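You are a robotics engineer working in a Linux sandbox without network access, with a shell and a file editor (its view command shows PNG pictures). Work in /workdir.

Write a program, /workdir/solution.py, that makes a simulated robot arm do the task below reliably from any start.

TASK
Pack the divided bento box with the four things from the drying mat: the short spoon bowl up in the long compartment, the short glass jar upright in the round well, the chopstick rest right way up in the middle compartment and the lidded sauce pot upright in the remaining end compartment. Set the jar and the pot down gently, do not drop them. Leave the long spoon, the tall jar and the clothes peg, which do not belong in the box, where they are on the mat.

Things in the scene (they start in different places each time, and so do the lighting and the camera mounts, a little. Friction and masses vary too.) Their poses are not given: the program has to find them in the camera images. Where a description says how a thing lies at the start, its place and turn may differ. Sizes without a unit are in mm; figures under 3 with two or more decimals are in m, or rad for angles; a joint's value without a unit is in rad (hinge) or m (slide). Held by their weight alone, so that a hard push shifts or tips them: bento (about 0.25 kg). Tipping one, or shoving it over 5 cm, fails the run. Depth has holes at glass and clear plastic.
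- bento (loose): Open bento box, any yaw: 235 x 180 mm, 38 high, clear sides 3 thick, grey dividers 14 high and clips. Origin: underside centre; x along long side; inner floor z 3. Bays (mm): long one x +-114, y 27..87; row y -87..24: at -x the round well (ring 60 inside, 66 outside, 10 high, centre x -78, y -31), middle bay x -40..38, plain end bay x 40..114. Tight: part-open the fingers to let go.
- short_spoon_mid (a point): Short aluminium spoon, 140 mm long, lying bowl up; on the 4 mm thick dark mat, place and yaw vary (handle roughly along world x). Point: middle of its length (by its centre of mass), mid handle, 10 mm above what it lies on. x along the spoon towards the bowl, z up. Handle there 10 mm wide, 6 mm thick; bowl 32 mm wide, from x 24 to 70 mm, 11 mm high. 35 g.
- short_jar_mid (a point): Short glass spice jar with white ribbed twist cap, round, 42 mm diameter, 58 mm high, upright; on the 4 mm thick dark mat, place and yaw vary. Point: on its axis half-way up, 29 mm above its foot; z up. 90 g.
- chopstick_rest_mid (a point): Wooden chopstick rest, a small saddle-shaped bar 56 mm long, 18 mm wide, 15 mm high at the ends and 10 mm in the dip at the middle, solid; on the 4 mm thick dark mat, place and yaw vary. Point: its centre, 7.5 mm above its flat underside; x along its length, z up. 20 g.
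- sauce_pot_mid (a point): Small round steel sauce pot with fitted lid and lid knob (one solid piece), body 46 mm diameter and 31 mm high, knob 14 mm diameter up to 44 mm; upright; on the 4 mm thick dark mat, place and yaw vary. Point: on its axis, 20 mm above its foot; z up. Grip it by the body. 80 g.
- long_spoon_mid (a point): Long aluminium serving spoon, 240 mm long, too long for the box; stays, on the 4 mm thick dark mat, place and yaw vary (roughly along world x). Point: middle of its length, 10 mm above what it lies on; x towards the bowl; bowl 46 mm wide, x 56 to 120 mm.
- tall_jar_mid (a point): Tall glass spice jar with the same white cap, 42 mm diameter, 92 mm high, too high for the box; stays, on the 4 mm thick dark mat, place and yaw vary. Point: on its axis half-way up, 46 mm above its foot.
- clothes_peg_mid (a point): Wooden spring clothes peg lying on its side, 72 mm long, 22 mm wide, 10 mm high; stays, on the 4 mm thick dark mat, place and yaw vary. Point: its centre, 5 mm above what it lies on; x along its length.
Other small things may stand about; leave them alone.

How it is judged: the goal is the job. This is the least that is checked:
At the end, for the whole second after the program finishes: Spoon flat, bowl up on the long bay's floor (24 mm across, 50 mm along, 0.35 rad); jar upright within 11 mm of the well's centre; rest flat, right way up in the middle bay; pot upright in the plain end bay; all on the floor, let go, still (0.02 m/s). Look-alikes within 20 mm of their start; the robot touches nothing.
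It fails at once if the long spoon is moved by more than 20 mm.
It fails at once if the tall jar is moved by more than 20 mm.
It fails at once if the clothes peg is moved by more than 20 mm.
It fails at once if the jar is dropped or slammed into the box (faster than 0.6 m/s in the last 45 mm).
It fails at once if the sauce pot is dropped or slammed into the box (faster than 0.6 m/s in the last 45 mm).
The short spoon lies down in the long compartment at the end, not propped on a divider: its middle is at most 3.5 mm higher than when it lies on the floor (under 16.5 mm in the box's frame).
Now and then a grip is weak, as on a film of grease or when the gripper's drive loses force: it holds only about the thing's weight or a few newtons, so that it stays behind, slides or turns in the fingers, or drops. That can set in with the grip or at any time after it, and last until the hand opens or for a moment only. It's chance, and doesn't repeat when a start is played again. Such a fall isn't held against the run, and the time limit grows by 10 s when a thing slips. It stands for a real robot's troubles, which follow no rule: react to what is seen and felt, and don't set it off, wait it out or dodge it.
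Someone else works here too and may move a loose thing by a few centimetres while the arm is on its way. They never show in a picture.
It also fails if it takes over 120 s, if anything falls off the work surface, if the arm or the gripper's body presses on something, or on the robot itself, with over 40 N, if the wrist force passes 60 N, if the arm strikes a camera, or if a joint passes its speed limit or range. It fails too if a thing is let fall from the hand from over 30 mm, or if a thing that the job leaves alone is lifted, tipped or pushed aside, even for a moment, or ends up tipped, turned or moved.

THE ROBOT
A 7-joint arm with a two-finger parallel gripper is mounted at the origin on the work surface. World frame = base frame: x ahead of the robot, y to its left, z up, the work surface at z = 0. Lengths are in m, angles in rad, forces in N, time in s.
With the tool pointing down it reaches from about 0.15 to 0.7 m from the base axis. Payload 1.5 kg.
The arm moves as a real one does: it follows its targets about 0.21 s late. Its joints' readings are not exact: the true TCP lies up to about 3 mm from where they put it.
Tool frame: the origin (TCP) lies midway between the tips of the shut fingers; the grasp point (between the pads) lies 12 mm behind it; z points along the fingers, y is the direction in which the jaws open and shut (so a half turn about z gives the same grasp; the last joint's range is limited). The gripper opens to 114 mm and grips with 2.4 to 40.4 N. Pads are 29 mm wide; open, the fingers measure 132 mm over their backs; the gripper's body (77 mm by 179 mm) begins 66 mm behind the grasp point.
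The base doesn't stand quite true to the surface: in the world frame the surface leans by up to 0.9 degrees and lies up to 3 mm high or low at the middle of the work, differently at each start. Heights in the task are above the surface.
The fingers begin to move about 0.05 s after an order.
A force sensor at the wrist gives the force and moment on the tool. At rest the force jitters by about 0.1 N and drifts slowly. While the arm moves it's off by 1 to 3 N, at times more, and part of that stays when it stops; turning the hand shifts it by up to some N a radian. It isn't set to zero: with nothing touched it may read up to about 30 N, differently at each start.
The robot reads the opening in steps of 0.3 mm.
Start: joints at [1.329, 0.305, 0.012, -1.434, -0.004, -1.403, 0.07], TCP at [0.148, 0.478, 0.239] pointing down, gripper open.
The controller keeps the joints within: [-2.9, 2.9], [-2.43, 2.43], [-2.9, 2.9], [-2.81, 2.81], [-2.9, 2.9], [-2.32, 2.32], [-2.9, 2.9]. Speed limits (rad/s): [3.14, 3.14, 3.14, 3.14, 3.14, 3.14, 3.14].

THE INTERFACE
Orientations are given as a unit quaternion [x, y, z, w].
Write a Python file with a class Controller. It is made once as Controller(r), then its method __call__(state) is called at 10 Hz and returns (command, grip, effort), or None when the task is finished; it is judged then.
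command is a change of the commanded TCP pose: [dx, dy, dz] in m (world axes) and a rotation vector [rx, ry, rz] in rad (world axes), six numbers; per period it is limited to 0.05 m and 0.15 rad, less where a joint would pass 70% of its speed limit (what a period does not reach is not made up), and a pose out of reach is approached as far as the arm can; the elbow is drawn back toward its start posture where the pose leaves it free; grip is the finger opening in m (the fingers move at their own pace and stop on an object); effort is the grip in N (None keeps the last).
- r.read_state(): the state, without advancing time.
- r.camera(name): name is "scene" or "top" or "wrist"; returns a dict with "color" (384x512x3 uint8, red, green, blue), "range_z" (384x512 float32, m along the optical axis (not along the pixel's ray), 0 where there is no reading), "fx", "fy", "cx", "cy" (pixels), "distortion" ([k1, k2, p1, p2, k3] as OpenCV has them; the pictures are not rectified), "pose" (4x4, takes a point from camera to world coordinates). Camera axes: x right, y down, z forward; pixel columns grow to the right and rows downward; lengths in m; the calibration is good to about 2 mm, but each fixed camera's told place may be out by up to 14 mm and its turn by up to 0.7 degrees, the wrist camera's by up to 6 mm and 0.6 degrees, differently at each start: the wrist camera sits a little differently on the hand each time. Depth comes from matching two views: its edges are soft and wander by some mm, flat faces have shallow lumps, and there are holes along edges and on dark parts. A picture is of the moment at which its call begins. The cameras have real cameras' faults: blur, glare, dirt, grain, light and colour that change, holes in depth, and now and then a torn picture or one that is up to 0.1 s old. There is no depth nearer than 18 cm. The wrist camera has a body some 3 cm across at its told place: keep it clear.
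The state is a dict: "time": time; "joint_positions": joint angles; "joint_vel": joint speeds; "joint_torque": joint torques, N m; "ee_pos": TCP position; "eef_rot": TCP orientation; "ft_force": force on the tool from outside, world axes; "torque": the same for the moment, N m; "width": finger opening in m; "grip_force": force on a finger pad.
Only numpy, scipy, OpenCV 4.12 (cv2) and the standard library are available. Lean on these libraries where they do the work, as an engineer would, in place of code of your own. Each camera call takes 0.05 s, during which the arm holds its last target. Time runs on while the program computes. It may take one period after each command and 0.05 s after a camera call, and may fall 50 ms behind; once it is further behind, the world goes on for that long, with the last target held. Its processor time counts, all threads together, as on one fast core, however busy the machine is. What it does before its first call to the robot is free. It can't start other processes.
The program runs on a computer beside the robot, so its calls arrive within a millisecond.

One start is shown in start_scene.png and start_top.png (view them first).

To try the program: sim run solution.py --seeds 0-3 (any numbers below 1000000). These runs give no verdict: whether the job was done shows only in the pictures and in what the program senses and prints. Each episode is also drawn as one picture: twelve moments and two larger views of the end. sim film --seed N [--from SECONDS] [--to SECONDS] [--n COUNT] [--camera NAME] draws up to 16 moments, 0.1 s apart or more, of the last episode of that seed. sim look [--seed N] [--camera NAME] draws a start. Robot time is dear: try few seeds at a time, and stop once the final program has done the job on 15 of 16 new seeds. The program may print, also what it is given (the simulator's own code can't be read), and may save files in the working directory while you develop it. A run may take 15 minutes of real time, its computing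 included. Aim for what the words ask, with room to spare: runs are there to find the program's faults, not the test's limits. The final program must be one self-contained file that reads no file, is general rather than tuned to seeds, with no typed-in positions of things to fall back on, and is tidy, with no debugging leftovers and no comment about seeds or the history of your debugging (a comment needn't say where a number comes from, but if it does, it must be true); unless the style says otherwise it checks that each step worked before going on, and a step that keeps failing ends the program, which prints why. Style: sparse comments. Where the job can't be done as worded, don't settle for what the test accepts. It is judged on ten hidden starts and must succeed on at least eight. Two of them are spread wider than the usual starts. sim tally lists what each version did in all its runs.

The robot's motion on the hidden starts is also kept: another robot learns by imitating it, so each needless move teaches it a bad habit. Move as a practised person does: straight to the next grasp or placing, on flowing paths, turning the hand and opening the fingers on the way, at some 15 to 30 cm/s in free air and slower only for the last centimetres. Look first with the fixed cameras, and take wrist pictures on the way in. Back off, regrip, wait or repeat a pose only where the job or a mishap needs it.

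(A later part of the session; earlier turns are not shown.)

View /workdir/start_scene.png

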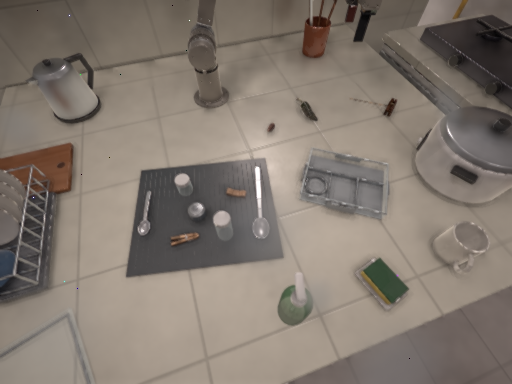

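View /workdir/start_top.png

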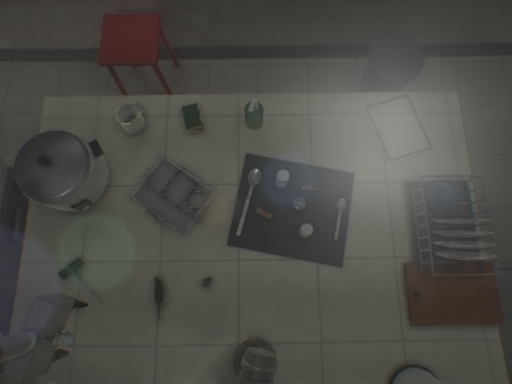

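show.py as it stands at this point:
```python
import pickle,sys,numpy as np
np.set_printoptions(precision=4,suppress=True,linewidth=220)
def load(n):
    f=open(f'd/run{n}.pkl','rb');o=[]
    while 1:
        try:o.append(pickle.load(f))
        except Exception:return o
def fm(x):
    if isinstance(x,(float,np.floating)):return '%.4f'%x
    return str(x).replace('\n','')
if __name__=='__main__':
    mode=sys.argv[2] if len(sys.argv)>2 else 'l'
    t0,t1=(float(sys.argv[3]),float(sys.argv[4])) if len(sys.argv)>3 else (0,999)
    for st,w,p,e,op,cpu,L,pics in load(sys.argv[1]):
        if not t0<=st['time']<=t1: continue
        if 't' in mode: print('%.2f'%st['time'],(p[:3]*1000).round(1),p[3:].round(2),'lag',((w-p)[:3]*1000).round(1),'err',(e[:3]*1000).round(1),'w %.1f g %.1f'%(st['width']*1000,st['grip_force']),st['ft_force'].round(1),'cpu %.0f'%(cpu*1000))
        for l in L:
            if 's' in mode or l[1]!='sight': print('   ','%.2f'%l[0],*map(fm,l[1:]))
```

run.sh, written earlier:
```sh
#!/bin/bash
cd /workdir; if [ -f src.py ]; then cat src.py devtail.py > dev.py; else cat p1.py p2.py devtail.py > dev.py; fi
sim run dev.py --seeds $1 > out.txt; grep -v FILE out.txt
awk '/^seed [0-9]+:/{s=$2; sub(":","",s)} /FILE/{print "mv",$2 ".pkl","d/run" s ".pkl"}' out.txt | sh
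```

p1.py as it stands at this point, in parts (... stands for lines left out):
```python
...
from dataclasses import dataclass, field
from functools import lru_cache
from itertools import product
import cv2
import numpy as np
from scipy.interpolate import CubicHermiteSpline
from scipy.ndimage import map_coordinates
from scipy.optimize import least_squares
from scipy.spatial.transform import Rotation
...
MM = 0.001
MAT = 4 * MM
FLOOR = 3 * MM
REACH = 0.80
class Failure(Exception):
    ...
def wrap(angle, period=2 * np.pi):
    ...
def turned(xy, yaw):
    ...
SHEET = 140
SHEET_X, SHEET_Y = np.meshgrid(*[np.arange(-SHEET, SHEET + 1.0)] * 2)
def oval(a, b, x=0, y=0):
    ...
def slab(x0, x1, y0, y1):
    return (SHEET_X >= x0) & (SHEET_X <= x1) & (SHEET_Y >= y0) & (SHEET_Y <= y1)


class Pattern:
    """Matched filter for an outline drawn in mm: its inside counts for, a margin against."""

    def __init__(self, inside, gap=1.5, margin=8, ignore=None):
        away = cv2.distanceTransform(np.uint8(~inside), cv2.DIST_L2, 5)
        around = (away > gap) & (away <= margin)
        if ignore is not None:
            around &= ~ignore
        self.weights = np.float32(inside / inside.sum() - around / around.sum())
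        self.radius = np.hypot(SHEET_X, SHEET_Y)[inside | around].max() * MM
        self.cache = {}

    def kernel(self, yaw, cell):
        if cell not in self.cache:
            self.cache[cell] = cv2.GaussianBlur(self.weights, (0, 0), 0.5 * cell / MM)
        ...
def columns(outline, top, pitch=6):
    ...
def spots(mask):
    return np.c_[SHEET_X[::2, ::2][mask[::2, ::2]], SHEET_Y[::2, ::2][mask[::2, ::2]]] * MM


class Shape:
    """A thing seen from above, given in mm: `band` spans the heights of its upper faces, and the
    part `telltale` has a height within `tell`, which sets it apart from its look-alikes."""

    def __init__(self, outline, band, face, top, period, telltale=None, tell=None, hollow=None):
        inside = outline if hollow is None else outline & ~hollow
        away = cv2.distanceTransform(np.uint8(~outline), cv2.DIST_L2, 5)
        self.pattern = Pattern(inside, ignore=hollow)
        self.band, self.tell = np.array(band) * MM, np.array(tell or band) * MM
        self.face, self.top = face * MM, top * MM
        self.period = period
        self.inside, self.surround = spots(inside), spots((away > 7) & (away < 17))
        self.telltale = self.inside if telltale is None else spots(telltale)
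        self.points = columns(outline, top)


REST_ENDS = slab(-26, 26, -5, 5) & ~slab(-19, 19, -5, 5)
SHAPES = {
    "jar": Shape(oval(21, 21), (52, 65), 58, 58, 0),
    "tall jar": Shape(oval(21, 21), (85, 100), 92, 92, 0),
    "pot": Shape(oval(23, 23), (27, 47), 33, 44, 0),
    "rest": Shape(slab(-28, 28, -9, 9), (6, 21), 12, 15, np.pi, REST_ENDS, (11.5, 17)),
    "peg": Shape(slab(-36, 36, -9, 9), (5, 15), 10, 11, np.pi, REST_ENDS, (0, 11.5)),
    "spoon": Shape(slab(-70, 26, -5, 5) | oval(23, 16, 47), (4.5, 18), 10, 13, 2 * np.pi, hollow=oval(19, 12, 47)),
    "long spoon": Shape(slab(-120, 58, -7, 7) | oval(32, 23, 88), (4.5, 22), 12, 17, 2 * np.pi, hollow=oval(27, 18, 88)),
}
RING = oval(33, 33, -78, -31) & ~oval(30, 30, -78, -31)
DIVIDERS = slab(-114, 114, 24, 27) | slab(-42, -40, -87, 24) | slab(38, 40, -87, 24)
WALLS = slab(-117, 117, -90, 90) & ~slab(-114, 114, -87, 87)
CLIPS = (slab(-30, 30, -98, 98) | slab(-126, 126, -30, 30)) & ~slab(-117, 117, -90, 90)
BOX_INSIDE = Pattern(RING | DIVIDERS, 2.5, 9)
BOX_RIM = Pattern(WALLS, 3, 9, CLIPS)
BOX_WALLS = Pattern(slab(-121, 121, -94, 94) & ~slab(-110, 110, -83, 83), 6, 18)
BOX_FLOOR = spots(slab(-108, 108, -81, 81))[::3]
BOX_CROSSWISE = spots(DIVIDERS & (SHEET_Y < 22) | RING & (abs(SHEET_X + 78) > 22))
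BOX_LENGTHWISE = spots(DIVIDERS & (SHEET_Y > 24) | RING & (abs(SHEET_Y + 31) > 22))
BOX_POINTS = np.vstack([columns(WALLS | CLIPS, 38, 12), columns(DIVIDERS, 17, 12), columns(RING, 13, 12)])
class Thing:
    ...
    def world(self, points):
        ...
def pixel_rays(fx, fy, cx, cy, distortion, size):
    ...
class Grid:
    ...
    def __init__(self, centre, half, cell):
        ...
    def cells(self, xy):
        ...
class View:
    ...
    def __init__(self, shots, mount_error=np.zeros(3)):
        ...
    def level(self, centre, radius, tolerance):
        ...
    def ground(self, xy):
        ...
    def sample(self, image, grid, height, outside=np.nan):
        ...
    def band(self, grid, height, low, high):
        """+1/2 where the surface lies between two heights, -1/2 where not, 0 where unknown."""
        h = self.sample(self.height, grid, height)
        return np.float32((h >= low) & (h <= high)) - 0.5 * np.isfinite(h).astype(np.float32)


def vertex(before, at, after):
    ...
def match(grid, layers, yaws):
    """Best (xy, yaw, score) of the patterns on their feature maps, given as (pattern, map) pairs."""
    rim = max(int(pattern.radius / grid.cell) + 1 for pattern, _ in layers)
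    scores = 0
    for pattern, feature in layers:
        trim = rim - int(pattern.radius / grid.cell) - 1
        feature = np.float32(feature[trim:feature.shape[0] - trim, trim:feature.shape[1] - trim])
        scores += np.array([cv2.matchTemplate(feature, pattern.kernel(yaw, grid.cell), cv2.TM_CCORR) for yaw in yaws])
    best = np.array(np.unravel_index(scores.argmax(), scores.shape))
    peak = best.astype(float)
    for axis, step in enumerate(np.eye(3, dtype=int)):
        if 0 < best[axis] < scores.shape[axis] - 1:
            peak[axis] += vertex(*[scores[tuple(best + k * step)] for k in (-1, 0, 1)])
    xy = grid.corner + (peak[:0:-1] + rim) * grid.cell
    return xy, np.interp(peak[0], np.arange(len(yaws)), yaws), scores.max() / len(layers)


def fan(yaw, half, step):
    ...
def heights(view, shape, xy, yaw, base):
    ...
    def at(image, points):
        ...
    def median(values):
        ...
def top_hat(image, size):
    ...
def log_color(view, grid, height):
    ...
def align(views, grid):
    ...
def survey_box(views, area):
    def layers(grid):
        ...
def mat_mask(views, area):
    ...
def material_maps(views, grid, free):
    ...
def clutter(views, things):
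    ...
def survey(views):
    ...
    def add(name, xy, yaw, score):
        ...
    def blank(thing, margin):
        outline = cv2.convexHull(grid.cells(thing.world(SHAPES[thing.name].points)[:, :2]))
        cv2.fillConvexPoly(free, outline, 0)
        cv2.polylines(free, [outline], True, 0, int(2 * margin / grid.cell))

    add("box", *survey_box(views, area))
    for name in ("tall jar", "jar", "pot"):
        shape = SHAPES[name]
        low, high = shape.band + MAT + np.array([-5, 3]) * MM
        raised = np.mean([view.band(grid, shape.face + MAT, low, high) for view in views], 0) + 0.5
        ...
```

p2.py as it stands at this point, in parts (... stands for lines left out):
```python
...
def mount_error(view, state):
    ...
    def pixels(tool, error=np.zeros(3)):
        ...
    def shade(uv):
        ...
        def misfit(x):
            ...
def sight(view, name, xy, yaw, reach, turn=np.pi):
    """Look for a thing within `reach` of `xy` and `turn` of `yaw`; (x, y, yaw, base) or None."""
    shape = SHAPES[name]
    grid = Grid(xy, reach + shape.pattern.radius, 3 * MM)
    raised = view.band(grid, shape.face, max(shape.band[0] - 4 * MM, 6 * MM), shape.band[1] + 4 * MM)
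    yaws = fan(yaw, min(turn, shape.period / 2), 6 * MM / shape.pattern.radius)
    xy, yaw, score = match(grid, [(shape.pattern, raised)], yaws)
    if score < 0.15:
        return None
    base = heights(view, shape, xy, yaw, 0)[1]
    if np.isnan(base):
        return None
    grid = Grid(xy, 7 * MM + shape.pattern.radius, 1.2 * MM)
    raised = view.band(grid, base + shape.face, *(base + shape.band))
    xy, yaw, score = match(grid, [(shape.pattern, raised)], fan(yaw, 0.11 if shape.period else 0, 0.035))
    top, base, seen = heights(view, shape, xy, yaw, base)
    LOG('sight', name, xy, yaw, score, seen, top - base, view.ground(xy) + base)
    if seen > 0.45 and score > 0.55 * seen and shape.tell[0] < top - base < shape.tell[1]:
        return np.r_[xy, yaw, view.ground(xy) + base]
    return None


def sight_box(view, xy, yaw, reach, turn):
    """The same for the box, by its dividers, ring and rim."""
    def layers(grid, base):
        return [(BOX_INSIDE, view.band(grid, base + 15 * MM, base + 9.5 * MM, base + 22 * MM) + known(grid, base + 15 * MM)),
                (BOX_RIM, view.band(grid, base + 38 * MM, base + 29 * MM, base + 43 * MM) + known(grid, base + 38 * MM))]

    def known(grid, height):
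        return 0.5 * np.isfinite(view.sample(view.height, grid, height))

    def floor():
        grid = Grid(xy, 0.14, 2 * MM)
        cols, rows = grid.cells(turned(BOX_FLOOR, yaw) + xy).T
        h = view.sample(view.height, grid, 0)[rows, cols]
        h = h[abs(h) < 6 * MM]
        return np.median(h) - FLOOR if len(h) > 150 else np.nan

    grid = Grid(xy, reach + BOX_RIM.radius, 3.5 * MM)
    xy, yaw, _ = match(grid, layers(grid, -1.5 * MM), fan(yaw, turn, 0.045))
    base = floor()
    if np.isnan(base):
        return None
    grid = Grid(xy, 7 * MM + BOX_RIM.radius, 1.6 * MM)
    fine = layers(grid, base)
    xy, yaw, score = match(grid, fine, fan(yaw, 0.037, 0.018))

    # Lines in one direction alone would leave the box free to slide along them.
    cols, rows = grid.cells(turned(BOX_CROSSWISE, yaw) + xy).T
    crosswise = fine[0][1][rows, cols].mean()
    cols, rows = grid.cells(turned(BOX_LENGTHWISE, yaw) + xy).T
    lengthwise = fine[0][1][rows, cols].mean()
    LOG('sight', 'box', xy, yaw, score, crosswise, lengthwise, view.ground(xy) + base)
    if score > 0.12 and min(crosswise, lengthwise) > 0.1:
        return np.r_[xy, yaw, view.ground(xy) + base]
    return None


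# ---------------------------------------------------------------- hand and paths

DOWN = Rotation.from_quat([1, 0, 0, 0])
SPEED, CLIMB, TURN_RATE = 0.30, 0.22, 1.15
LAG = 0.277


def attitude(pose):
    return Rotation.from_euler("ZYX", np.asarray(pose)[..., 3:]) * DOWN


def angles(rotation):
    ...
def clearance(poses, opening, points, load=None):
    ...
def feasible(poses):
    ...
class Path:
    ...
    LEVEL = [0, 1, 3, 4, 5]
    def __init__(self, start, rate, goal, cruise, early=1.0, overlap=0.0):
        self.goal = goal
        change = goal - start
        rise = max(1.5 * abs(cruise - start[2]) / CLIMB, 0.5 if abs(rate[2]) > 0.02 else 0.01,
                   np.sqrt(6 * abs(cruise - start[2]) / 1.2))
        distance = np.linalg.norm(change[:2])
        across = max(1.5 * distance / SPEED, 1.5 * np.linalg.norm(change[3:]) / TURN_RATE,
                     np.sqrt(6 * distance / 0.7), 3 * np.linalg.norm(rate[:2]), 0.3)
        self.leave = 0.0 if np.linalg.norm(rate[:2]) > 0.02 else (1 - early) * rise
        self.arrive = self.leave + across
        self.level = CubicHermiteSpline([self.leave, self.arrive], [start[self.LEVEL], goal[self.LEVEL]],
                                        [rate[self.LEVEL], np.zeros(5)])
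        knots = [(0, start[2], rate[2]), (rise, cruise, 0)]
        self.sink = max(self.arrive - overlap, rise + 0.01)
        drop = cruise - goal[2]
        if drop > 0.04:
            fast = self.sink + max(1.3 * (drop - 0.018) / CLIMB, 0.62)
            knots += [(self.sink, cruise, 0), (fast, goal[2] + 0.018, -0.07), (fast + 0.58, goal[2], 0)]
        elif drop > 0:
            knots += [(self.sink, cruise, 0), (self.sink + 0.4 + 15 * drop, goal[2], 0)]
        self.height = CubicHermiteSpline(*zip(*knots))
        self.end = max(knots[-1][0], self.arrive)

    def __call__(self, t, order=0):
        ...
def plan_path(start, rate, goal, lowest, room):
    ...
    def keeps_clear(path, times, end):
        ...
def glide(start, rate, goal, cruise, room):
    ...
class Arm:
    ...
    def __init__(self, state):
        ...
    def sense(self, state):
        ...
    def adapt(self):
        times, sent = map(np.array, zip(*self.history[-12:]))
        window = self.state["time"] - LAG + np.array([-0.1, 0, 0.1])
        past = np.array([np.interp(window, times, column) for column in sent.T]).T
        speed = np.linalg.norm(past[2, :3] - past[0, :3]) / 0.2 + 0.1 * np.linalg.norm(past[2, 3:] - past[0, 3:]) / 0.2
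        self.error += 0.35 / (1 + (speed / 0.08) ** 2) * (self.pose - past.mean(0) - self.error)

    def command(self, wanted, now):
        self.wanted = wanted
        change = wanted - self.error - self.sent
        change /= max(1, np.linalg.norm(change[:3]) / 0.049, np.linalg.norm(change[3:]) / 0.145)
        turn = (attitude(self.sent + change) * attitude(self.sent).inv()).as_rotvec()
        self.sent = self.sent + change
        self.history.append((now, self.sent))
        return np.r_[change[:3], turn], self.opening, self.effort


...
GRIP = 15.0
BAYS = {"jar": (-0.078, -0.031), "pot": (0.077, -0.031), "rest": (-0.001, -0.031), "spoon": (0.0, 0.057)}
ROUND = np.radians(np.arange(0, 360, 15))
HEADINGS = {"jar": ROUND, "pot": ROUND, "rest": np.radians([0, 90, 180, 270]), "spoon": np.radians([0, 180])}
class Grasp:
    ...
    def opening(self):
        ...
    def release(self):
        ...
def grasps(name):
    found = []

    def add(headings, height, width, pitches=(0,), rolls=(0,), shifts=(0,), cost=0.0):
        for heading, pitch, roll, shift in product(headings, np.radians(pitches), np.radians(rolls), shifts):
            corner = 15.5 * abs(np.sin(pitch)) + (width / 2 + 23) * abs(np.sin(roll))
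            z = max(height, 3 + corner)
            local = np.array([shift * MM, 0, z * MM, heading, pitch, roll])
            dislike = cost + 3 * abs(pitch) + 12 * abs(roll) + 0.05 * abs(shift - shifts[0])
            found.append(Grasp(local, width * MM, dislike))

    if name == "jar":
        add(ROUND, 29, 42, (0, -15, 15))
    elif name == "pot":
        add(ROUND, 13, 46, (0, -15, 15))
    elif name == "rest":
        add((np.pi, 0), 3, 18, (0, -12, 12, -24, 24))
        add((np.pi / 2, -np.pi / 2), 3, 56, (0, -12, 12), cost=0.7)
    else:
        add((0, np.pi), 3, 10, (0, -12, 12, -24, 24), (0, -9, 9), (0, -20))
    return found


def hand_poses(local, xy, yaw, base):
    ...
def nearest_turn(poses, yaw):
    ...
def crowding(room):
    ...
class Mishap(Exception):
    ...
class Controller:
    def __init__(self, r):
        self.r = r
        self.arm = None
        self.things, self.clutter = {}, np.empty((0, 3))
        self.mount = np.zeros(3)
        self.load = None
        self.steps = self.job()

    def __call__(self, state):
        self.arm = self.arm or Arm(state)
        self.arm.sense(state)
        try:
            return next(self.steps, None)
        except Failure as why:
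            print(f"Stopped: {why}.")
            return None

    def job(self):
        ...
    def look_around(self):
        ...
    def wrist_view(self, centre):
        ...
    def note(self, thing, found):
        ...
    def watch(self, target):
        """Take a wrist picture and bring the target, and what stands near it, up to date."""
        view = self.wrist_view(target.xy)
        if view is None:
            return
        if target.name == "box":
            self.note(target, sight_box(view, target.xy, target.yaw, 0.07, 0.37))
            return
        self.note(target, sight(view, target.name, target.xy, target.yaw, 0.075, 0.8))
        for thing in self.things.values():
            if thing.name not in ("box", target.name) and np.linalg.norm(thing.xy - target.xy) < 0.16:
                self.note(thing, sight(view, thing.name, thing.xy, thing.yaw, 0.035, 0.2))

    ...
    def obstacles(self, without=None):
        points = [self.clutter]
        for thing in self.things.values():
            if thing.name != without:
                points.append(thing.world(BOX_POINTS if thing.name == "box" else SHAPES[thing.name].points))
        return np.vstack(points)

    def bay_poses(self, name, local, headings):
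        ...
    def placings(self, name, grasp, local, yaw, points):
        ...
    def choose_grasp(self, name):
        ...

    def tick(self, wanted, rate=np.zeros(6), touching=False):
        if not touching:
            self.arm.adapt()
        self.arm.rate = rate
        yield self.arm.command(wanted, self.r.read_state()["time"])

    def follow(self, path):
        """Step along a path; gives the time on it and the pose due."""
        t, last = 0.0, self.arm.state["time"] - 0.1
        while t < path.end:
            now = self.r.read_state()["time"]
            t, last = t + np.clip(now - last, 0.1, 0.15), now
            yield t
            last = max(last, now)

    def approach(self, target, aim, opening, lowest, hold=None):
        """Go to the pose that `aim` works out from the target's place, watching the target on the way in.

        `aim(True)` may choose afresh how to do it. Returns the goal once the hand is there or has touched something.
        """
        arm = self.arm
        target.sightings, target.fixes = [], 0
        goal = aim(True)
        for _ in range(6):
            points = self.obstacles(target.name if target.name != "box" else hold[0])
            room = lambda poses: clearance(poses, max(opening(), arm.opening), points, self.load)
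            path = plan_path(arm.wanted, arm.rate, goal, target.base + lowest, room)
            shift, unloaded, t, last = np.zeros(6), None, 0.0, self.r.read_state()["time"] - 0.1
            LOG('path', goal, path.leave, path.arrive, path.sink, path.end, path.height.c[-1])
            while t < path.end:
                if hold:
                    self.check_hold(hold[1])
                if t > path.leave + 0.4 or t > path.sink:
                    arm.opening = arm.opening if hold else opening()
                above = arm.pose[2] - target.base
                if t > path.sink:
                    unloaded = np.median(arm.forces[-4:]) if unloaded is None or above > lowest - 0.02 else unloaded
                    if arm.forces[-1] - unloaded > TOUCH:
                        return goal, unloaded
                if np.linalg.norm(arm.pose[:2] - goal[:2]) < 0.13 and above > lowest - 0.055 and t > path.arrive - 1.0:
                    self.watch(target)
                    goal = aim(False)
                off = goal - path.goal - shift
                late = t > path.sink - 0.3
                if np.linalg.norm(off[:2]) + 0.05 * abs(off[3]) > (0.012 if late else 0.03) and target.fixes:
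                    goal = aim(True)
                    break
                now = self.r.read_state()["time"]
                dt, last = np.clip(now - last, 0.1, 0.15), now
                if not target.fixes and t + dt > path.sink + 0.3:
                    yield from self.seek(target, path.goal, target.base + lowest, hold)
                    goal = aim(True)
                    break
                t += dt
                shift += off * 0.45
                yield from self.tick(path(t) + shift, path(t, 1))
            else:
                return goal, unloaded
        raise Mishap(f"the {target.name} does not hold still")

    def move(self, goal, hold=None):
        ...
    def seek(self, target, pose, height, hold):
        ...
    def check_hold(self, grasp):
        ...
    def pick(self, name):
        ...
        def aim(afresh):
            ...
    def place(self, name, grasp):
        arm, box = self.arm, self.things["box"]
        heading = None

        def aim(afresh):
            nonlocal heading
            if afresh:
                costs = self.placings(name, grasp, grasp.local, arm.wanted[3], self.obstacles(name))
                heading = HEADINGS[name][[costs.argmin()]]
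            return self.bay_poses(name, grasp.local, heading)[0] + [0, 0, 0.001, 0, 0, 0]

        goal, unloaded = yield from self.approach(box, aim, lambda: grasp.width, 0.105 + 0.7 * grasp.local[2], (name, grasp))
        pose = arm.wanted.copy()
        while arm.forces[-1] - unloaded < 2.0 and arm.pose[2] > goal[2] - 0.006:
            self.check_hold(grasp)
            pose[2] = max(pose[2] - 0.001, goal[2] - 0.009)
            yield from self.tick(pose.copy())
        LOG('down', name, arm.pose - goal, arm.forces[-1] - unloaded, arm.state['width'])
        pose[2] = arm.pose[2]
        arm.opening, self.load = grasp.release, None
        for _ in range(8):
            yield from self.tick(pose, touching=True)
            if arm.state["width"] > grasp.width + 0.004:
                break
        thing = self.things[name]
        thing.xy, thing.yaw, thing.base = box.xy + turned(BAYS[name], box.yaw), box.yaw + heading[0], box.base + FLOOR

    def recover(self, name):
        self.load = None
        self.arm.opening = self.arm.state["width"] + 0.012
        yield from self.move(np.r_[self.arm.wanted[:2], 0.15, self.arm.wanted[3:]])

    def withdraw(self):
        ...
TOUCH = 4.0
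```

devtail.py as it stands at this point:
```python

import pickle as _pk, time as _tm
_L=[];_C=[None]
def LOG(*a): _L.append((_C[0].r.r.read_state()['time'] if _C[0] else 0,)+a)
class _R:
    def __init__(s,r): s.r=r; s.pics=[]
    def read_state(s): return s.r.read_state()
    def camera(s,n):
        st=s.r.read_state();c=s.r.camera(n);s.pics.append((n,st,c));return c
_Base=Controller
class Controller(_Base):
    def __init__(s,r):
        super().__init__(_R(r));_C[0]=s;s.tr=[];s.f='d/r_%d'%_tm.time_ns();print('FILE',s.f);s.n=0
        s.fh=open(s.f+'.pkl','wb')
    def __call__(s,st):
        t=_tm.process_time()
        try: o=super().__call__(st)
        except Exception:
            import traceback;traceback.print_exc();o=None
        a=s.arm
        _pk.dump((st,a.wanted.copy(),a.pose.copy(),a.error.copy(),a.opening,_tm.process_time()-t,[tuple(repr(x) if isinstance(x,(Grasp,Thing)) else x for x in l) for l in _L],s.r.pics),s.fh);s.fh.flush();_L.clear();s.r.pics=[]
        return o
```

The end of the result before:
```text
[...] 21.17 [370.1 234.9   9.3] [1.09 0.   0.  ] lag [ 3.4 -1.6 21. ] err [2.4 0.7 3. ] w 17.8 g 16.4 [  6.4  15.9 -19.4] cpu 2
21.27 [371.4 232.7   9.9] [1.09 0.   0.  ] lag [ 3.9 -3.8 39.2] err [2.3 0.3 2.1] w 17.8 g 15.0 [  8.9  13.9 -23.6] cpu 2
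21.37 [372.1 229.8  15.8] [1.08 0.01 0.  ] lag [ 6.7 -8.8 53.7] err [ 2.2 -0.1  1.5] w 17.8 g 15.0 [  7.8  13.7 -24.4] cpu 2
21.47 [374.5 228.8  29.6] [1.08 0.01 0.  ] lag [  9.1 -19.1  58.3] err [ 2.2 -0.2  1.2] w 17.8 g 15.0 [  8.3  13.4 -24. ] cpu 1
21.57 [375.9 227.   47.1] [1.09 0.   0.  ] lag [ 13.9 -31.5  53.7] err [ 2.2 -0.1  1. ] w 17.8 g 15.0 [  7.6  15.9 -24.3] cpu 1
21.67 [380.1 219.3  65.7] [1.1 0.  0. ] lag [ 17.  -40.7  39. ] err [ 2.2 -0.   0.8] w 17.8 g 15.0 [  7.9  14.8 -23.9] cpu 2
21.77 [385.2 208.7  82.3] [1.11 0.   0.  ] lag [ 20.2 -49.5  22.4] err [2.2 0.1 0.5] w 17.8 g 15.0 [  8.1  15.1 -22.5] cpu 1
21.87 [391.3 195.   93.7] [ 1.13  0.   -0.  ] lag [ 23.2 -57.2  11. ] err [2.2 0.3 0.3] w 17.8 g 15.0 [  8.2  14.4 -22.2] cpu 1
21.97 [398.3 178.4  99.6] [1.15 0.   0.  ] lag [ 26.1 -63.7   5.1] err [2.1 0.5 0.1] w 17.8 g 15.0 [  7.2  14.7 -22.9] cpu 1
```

```bash
cd /workdir; cat > a4.py <<'E'
from show import *
from scipy.signal import lfilter
from scipy.optimize import minimize
D=load(sys.argv[1]);t=np.array([d[0]['time'] for d in D]);sent=np.array([d[1]-d[3] for d in D])[:-1,:3];ee=np.array([d[2][:3] for d in D]);ti=t[1:]-.1
tt=np.arange(0,t[-1]+.1,.005)
def sim(x,ramp):
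    if ramp:
        T=np.c_[ti+1e-6,ti+.1].ravel();U=np.stack([np.vstack([ee[:1],sent[:-1]]),sent],1).reshape(-1,3)
    else:
        T=np.c_[ti+1e-6,ti+.005].ravel();U=np.stack([np.vstack([ee[:1],sent[:-1]]),sent],1).reshape(-1,3)
    u=np.stack([np.interp(tt-x[0],T,U[:,i]) for i in range(3)],1)
    for tau in x[1:3]:
        a=np.exp(-.005/max(abs(tau),1e-4));u=lfilter([1-a],[1,-a],u-u[0],axis=0)+u[0]
    return np.stack([np.interp(t,tt,u[:,i]) for i in range(3)],1)
for ramp in(0,1):
    r=minimize(lambda x:np.abs(np.diff((ee-sim(x,ramp))[::2],axis=0)).mean(),[.08,.08,.05],method='Nelder-Mead');print(r.x,r.fun)
e=(ee-sim(r.x,1))*1000
for i in range(len(t)):
    if 1.7<t[i]<4.6 or 6.4<t[i]<8.8 or 15.3<t[i]<17.4: print(round(t[i],2),(ee[i]*1000).round(1),e[i].round(1))
E
python3 a4.py 0
```

```text
[0.1424 0.1026 0.0203] 0.0009431929100290386
[0.1005 0.1026 0.012 ] 0.0009431225487622063
1.72 [258.7 382.4 184.7] [ 5.9 -0.5  2.3]
1.87 [287.4 357.4 175.2] [ 7.2 -1.6  4.8]
2.02 [310.5 336.9 166.1] [ 5.9 -0.9  5.1]
2.22 [333.8 317.3 155.6] [ 5.5 -1.5  4.3]
2.37 [342.5 311.3 137.4] [4.3 0.1 2.3]
2.52 [347.2 307.5 109.6] [ 4.8 -0.9  2.3]
2.67 [348.1 307.5  80.4] [ 5.1 -1.2  2.8]
2.77 [347.9 307.9  65.4] [ 4.9 -1.   2.4]
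2.87 [347.2 308.2  54.2] [ 4.6 -1.1  2.8]
2.97 [346.5 308.9  46.5] [ 4.4 -0.7  2.6]
3.07 [345.5 309.7  41.2] [ 4.1 -0.4  2.5]
3.17 [344.3 310.7  37.7] [3.7 0.  2.4]
3.27 [343.1 311.6  35.8] [3.2 0.6 2.4]
3.37 [342.3 312.2  35.1] [3.  0.9 2.3]
3.47 [342.3 311.7  34.7] [3.3 0.3 1.7]
3.57 [342.4 311.3  34.5] [ 3.5 -0.   1.1]
3.67 [342.6 311.1  34.4] [ 3.9 -0.2  0.5]
3.77 [342.3 310.8  34.4] [ 3.5 -0.5  0.2]
3.87 [341.8 310.5  34.8] [ 3.1 -0.8  0.4]
3.97 [341.1 309.8  37.5] [ 2.5 -1.6  1. ]
4.07 [339.6 308.   45. ] [ 0.8 -3.4  1.2]
4.17 [341.4 307.7  58.8] [ 1.7 -2.5  1.9]
4.27 [344.5 306.3  75.8] [ 2.5 -0.4  1.9]
4.37 [348.  300.8  93. ] [2.3 0.3 1.4]
4.47 [353.5 292.  107.8] [2.7 0.3 1. ]
4.57 [360.5 280.3 117.3] [ 3.3 -0.   0.9]
6.47 [ 602.8 -153.8  127.9] [ 4.2 -1.8  5.7]
6.62 [ 617.1 -183.3  127.7] [ 2.7 -2.9  5.6]
6.77 [ 630.5 -209.4  127.5] [ 2.6 -5.   5.6]
6.92 [ 642.7 -229.2  125.8] [ 1.9 -4.3  5.4]
7.07 [ 653.1 -245.3  116. ] [ 1.8 -4.8  5.4]
7.22 [ 660.6 -254.1   95.2] [ 2.2 -3.3  3.9]
7.37 [ 666.7 -256.9   72.9] [ 4.9 -1.7  4.3]
7.52 [ 667.8 -255.9   53.5] [4.8 0.4 3.2]
7.62 [ 668.5 -254.5   44.3] [5.3 1.9 2.5]
7.72 [ 668.8 -253.2   37.1] [5.8 3.1 2.4]
7.82 [ 667.3 -254.8   32.2] [4.8 1.3 2.4]
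7.92 [ 666.2 -255.8   29. ] [4.3 0.4 2.4]
8.02 [ 665.9 -256.2   28.4] [4.6 0.  3.3]
8.12 [ 665.8 -256.6   26.1] [ 5.  -0.5  1.7]
8.22 [ 661.8 -255.7   23.9] [ 1.3  0.2 -0.1]
8.32 [ 663.9 -256.3   22.8] [ 3.5 -0.5 -1.2]
8.42 [ 663.5 -255.7   24.9] [ 2.8 -0.1 -1.1]
8.52 [ 661.7 -254.4   32.3] [ 0.7  0.8 -1.2]
8.62 [ 661.2 -252.8   47.1] [0.2 0.8 0.2]
8.72 [ 663.8 -251.4   67. ] [ 3.4 -1.6  2. ]
15.42 [ 511.1 -215.7  145.7] [-0.  -2.4  4.8]
15.57 [ 509.4 -241.6  142. ] [ 0.1 -3.8  4.5]
15.72 [ 511.2 -259.3  124.5] [ 3.2 -2.8  3.7]
15.87 [ 512.2 -270.5   95.9] [ 5.1 -2.2  4.2]
16.02 [ 511.  -274.7   64. ] [ 4.5 -1.7  4.3]
16.17 [ 511.3 -276.1   40.9] [ 5.  -1.9  4.3]
16.27 [ 511.2 -275.8   30.5] [ 5.1 -1.3  3.5]
16.37 [ 510.7 -274.8   22.4] [ 4.9 -0.4  3.1]
16.47 [ 510.6 -273.4   16.8] [5.  0.7 2.8]
16.57 [ 510.8 -271.6   13.1] [5.5 2.  2.6]
16.67 [ 510.5 -272.3   12.6] [5.4 0.9 3.7]
16.77 [ 510.3 -273.1   11.2] [5.5 0.2 3.2]
16.87 [ 507.9 -273.1    9.9] [3.3 0.2 2.2]
16.97 [ 507.1 -273.2    9.5] [2.6 0.2 1.8]
17.07 [ 507.7 -273.4    9.5] [ 3.  -0.1 -0.1]
17.17 [ 504.8 -271.4   14.3] [-0.3  1.7 -2. ]
17.27 [ 506.4 -271.8   28.4] [ 0.9  1.  -0.7]
17.37 [ 508.8 -272.    47.4] [3.1 0.  0.5]
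```

```bash
cd /workdir; cat p1.py p2.py > src.py; python3 - <<'E'
s=open('src.py').read()
def rep(a,b,n=1):
    global s
    assert s.count(a)>=1,a
    s=s.replace(a,b)
rep('''    def __init__(self, inside, gap=1.5, margin=8, ignore=None):
        away = cv2.distanceTransform(np.uint8(~inside), cv2.DIST_L2, 5)
        around = (away > gap) & (away <= margin)
        if ignore is not None:
            around &= ~ignore
        self.weights = np.float32(inside / inside.sum() - around / around.sum())
''','''    def __init__(self, inside, gap=1.5, margin=8, ignore=np.False_):
        away = cv2.distanceTransform(np.uint8(~inside), cv2.DIST_L2, 5)
        around = (away > gap) & (away <= margin) & ~ignore
        self.weights = np.float32(inside / inside.sum() - around / max(around.sum(), 1))
''')
rep('''tell=None, hollow=None):
        inside = outline if hollow is None else outline & ~hollow
''','''tell=None, hollow=np.False_):
        inside = outline & ~hollow
''')
rep("self.pattern = Pattern(inside, ignore=hollow)","self.pattern, self.body = Pattern(inside, ignore=hollow), Pattern(inside, margin=0)")
rep('''        """+1/2 where the surface lies between two heights, -1/2 where not, 0 where unknown."""
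        h = self.sample(self.height, grid, height)
        return np.float32((h >= low) & (h <= high)) - 0.5 * np.isfinite(h).astype(np.float32)
''','''        """Where the surface is seen to lie between two heights, and where it is seen not to."""
        h = self.sample(self.height, grid, height)
        return np.float32((h >= low) & (h <= high)), np.float32((h < low) | (h > high))
''')
rep("scores.max() / len(layers)","scores.max()")
rep("raised = np.mean([view.band(grid, shape.face + MAT, low, high) for view in views], 0) + 0.5","raised = np.mean([view.band(grid, shape.face + MAT, low, high)[0] for view in views], 0)")
rep('''    raised = view.band(grid, shape.face, max(shape.band[0] - 4 * MM, 6 * MM), shape.band[1] + 4 * MM)
    yaws = fan(yaw, min(turn, shape.period / 2), 6 * MM / shape.pattern.radius)
    xy, yaw, score = match(grid, [(shape.pattern, raised)], yaws)
    if score < 0.15:''','''    raised, flat = view.band(grid, shape.face, max(shape.band[0] - 4 * MM, 6 * MM), shape.band[1] + 4 * MM)
    yaws = fan(yaw, min(turn, shape.period / 2), 7 * MM / shape.pattern.radius)
    xy, yaw, score = match(grid, [(shape.pattern, raised), (shape.body, -0.5 * flat)], yaws)
    if score < 0.12:''')
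rep('''    grid = Grid(xy, 7 * MM + shape.pattern.radius, 1.2 * MM)
    raised = view.band(grid, base + shape.face, *(base + shape.band))
    xy, yaw, score = match(grid, [(shape.pattern, raised)], fan(yaw, 0.11 if shape.period else 0, 0.035))
''','''    grid = Grid(xy, 7 * MM + shape.pattern.radius, 1.4 * MM)
    raised, flat = view.band(grid, base + shape.face, *(base + shape.band))
    step = 2.5 * MM / shape.pattern.radius
    xy, yaw, score = match(grid, [(shape.pattern, raised), (shape.body, -0.5 * flat)],
                           fan(yaw, 2.5 * step if shape.period else 0, step))
''')
rep("if seen > 0.45 and score > 0.55 * seen","if seen > (0.45 if name == 'spoon' else 0.65) and score > 0.5 * seen")
rep('''        return [(BOX_INSIDE, view.band(grid, base + 15 * MM, base + 9.5 * MM, base + 22 * MM) + known(grid, base + 15 * MM)),
                (BOX_RIM, view.band(grid, base + 38 * MM, base + 29 * MM, base + 43 * MM) + known(grid, base + 38 * MM))]

    def known(grid, height):
        return 0.5 * np.isfinite(view.sample(view.height, grid, height))
''','''        return [(BOX_INSIDE, view.band(grid, *base + np.array([15, 9.5, 22]) * MM)[0]),
                (BOX_RIM, view.band(grid, *base + np.array([38, 29, 43]) * MM)[0])]
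''')
rep("if score > 0.12 and min","if score > 0.24 and min")
rep('''        times, sent = map(np.array, zip(*self.history[-12:]))
        window = self.state["time"] - LAG + np.array([-0.1, 0, 0.1])
        past = np.array([np.interp(window, times, column) for column in sent.T]).T
        speed = np.linalg.norm(past[2, :3] - past[0, :3]) / 0.2 + 0.1 * np.linalg.norm(past[2, 3:] - past[0, 3:]) / 0.2
        self.error += 0.35 / (1 + (speed / 0.08) ** 2) * (self.pose - past.mean(0) - self.error)
''','''        times, sent = map(np.array, zip(*self.history[-24:]))
        ages = np.arange(0.005, 0.8, 0.01)
        past = np.array([np.interp(self.state["time"] - DELAY - ages, times, column) for column in sent.T]).T
        expected = np.average(past, 0, np.exp(-ages / SMOOTHING))
        speed = np.linalg.norm((past[0] - expected) * [1, 1, 1, 0.1, 0.1, 0.1]) / SMOOTHING
        self.error += 0.4 / (1 + (speed / 0.12) ** 2) * (self.pose - expected - self.error)
''')
rep('''        self.sent = self.sent + change
        self.history.append((now, self.sent))''','''        self.history += [(now + 1e-3, self.sent), (now + PERIOD, self.sent + change)]
        self.sent = self.sent + change''')
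rep("LAG = 0.277","PERIOD, DELAY, SMOOTHING = 0.1, 0.1, 0.115")
rep("max(1.3 * (drop - 0.018) / CLIMB, 0.62)","max(1.3 * (drop - 0.018) / 0.18, 0.62)")
rep("add((np.pi, 0), 3, 18","add((np.pi, 0), 4.5, 18");rep("add((np.pi / 2, -np.pi / 2), 3, 56","add((np.pi / 2, -np.pi / 2), 5, 56");rep("add((0, np.pi), 3, 10","add((0, np.pi), 5, 10")
rep("z = max(height, 3 + corner)","z = max(height, 4 + corner)")
rep("pose[2] = arm.pose[2]\n","pose[2] = arm.pose[2] + 0.001\n")
rep('''        for thing in self.things.values():
            if thing.name not in ("box", target.name) and np.linalg.norm(thing.xy - target.xy) < 0.16:
                self.note(thing, sight(view, thing.name, thing.xy, thing.yaw, 0.035, 0.2))
''','''        self.pending = view, target

    def watch_neighbours(self):
        (view, target), self.pending = self.pending, None
        for thing in self.things.values():
            if thing.name not in ("box", target.name) and np.linalg.norm(thing.xy - target.xy) < 0.16:
                self.note(thing, sight(view, thing.name, thing.xy, thing.yaw, 0.035, 0.2))
''')
rep('''        self.load = None
        self.steps''','''        self.load = self.pending = None
        self.steps''')
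rep('''        try:
            return next(self.steps''','''        if self.pending:
            self.watch_neighbours()
        try:
            return next(self.steps''')
a=s.index("    def follow(self");b=s.index("    def approach(");s=s[:a]+s[b:]
open('src.py','w').write(s)
d=open('devtail.py').read()
d=d.replace("s.pics.append((n,st,c))","s.pics.append((n,st,dict(c,color=c['color'][::2,::2].copy(),range_z=(c['range_z']*4e4).astype('u2')) if n=='wrist' else None))")
open('devtail.py','w').write(d)
E
./run.sh 0-3; for i in 0 1 2 3; do echo == $i; python3 show.py $i l | cut -c1-170 | grep -v path; done
```

```text
seed 0: ran (36.49 s, 0.19 s of it while the program computed)
  peaks (forces smoothed over 0.04 s; joint_speed as a share of its limit): {'wrist_N': 7.64, 'joint_speed': 0.49}
  printed:
    All four things are packed.
seed 1: ran (34.93 s, 0.28 s of it while the program computed)
  peaks (forces smoothed over 0.04 s; joint_speed as a share of its limit): {'wrist_N': 6.99, 'joint_speed': 0.3}
  printed:
    All four things are packed.
seed 2: ran (35.03 s, 0.17 s of it while the program computed)
  peaks (forces smoothed over 0.04 s; joint_speed as a share of its limit): {'wrist_N': 6.46, 'joint_speed': 0.31}; upsets: ['bento was moved 19 mm at 6.4 s']
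  printed:
    All four things are packed.
seed 3: ran (36.73 s, 0.17 s of it while the program computed)
  peaks (forces smoothed over 0.04 s; joint_speed as a share of its limit): {'wrist_N': 5.17, 'joint_speed': 0.29}; upsets: ['bento was moved 25 mm at 2.1 s']
  printed:
    All four things are packed.
seed 0 drawn, picture: /workdir/pics/film_40_0.png
seed 1 drawn, picture: /workdir/pics/film_40_1.png
seed 2 drawn, picture: /workdir/pics/film_40_2.png
seed 3 drawn, picture: /workdir/pics/film_40_3.png
4 run
== 0
    0.59 mount [array([-0.0027, -0.0034,  0.0009]), array([-0.0027, -0.0034,  0.0008])]
    0.59 grasp jar Grasp(local=array([0.        , 0.        , 0.029     , 1.04719755, 0.        ,       0.        ]), width=0.042, cost=np.float64(0.0)) 0.9387
    1.79 grasp jar Grasp(local=array([0.        , 0.        , 0.029     , 1.04719755, 0.        ,       0.        ]), width=0.042, cost=np.float64(0.0)) 0.7418
    4.19 closed jar 0.0418 [ 0.     -0.0007  0.0001 -0.0009  0.0016 -0.0001] 14.9964 2.4300
    8.34 down jar [-0.0001  0.002   0.0041  0.      0.0008  0.0025] 7.3726 0.0418
    8.54 grasp pot Grasp(local=array([0.        , 0.        , 0.013     , 0.26179939, 0.        ,       0.        ]), width=0.046, cost=np.float64(0.0)) 0.2340
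    13.04 closed pot 0.0457 [ 0.0002 -0.0014  0.     -0.0011  0.0005 -0.0018] 14.9943 0.7753
    17.49 down pot [-0.0007 -0.0003 -0.0003 -0.0014  0.0014  0.0004] 2.7986 0.0457
    17.69 grasp rest Grasp(local=array([0.    , 0.    , 0.0045, 0.    , 0.    , 0.    ]), width=0.018000000000000002, cost=np.float64(0.0)) 1.4591
    21.89 closed rest 0.0178 [-0.0016 -0.0012 -0.0008  0.0001  0.0032  0.0017] 15.0000 -0.1694
    25.89 down rest [-0.0002 -0.0009 -0.0014 -0.0027  0.0002 -0.0008] 2.8596 0.0178
    26.09 grasp spoon Grasp(local=array([0.   , 0.   , 0.005, 0.   , 0.   , 0.   ]), width=0.01, cost=np.float64(0.0)) 2.4113
    29.99 closed spoon 0.0099 [-0.0016 -0.0008 -0.0024  0.001   0.0064 -0.0028] 14.9982 0.5558
    33.69 down spoon [-0.001  -0.0007 -0.0014 -0.0016  0.0016  0.0002] 2.4288 0.0099
== 1
    0.68 mount [array([ 0.0029, -0.0021, -0.    ]), array([ 0.0029, -0.0021, -0.0001])]
    0.68 grasp jar Grasp(local=array([0.        , 0.        , 0.029     , 1.30899694, 0.        ,       0.        ]), width=0.042, cost=np.float64(0.0)) 1.1881
    5.83 closed jar 0.0418 [-0.0001 -0.0014 -0.0007 -0.0027  0.0012  0.0009] 14.9894 3.7768
    8.88 down jar [ 0.0002 -0.0001 -0.0017 -0.0002  0.0008 -0.0007] 4.0614 0.0418
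    9.07 grasp pot Grasp(local=array([0.        , 0.        , 0.013     , 1.83259571, 0.        ,       0.        ]), width=0.046, cost=np.float64(0.0)) 1.5303
    12.62 closed pot 0.0457 [-0.0004  0.0003 -0.0014  0.0009 -0.0007  0.0026] 14.9989 2.0069
    15.93 down pot [-0.0003 -0.0006 -0.0003  0.0004  0.0003  0.0003] 4.2741 0.0457
    16.12 grasp rest Grasp(local=array([ 0.        ,  0.        ,  0.00722263,  1.57079633, -0.20943951,        0.        ]), width=0.056, cost=np.float64(1.3283185307179
    20.32 closed rest 0.0559 [-0.0004  0.0003 -0.0001  0.0005 -0.0014  0.0005] 15.0025 1.4504
    24.12 down rest [-0.0003 -0.0004 -0.001   0.0053 -0.0002 -0.0011] 3.5309 0.0559
    24.32 grasp spoon Grasp(local=array([0.   , 0.   , 0.005, 0.   , 0.   , 0.   ]), width=0.01, cost=np.float64(0.0)) 3.5689
    29.43 closed spoon 0.0099 [ 0.0002 -0.004  -0.0005 -0.0047  0.0004 -0.0013] 14.9987 -0.7487
    32.12 down spoon [-0.0003 -0.0006 -0.0037 -0.0008  0.0018 -0.0026] 6.3073 0.0099
== 2
    0.57 mount [array([-0.0018, -0.003 , -0.0034]), array([-0.0018, -0.003 , -0.0033])]
    0.57 grasp jar Grasp(local=array([0.        , 0.        , 0.029     , 1.04719755, 0.        ,       0.        ]), width=0.042, cost=np.float64(0.0)) 0.5523
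    4.72 closed jar 0.0418 [-0.0004 -0.0003 -0.0004 -0.0007  0.0022  0.0013] 14.9995 3.7042
    8.68 down jar [-0.0003  0.     -0.0008 -0.0005  0.0006  0.0008] 4.4389 0.0418
    8.88 grasp pot Grasp(local=array([0.        , 0.        , 0.013     , 1.30899694, 0.        ,       0.        ]), width=0.046, cost=np.float64(0.0)) 0.9957
    11.88 closed pot 0.0457 [-0.0005 -0.0005 -0.0003 -0.0014  0.0007  0.0009] 14.9998 0.9729
    14.93 down pot [-0.0002 -0.0002 -0.0015 -0.0052  0.0001  0.0004] 5.8800 0.0457
    15.12 grasp rest Grasp(local=array([0.    , 0.    , 0.0045, 0.    , 0.    , 0.    ]), width=0.018000000000000002, cost=np.float64(0.0)) 0.6267
    19.32 closed rest 0.0178 [-0.0009 -0.0004 -0.0006  0.0007  0.002  -0.0003] 15.0001 0.7626
    22.93 down rest [-0.0009  0.0001 -0.0009 -0.0028  0.0011  0.0022] 3.3589 0.0178
    23.12 grasp spoon Grasp(local=array([0.   , 0.   , 0.005, 0.   , 0.   , 0.   ]), width=0.01, cost=np.float64(0.0)) 1.0804
    27.52 closed spoon 0.0095 [-0.0006 -0.0004 -0.0003  0.      0.0013 -0.0005] 14.9985 0.2902
    32.23 down spoon [-0.0007  0.0002 -0.0016 -0.0007  0.001   0.0014] 2.4236 0.0095
== 3
    0.57 mount [array([-0.001 ,  0.0001,  0.002 ]), array([-0.001 ,  0.0001,  0.002 ])]
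    0.57 grasp jar Grasp(local=array([0.        , 0.        , 0.029     , 1.04719755, 0.        ,       0.        ]), width=0.042, cost=np.float64(0.0)) 0.6208
    5.88 closed jar 0.0418 [-0.0008 -0.0004 -0.0016 -0.0012  0.0019  0.0032] 14.9687 1.8523
    9.88 down jar [-0.0005 -0.0001 -0.0018  0.001   0.0011  0.0003] 2.6157 0.0418
    10.07 grasp pot Grasp(local=array([0.        , 0.        , 0.013     , 0.78539816, 0.        ,       0.        ]), width=0.046, cost=np.float64(0.0)) 0.2069
    13.32 grasp pot Grasp(local=array([0.        , 0.        , 0.013     , 0.78539816, 0.        ,       0.        ]), width=0.046, cost=np.float64(0.0)) 0.1647
    15.32 closed pot 0.0457 [-0.0005  0.0001 -0.0007 -0.0001  0.0011  0.0026] 15.0108 3.4896
    19.62 down pot [-0.0009  0.0007 -0.0002  0.0016  0.0005  0.0003] 3.7476 0.0457
    19.82 grasp rest Grasp(local=array([0.        , 0.        , 0.005     , 1.57079633, 0.        ,       0.        ]), width=0.056, cost=np.float64(0.7)) 1.1702
    23.73 closed rest 0.0556 [-0.0006 -0.0008 -0.     -0.0016  0.0011  0.0003] 15.0014 0.6411
    27.23 down rest [-0.001  -0.0003 -0.0014  0.0056  0.0025 -0.0005] 2.8954 0.0556
    27.43 grasp spoon Grasp(local=array([0.   , 0.   , 0.005, 0.   , 0.   , 0.   ]), width=0.01, cost=np.float64(0.0)) 1.9786
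    30.68 closed spoon 0.0099 [-0.0009 -0.0002 -0.0011  0.0003  0.0038 -0.0018] 15.0063 3.8484
    33.92 down spoon [-0.0013 -0.0004 -0.001   0.0014  0.0017 -0.0006] 2.7324 0.0099
```

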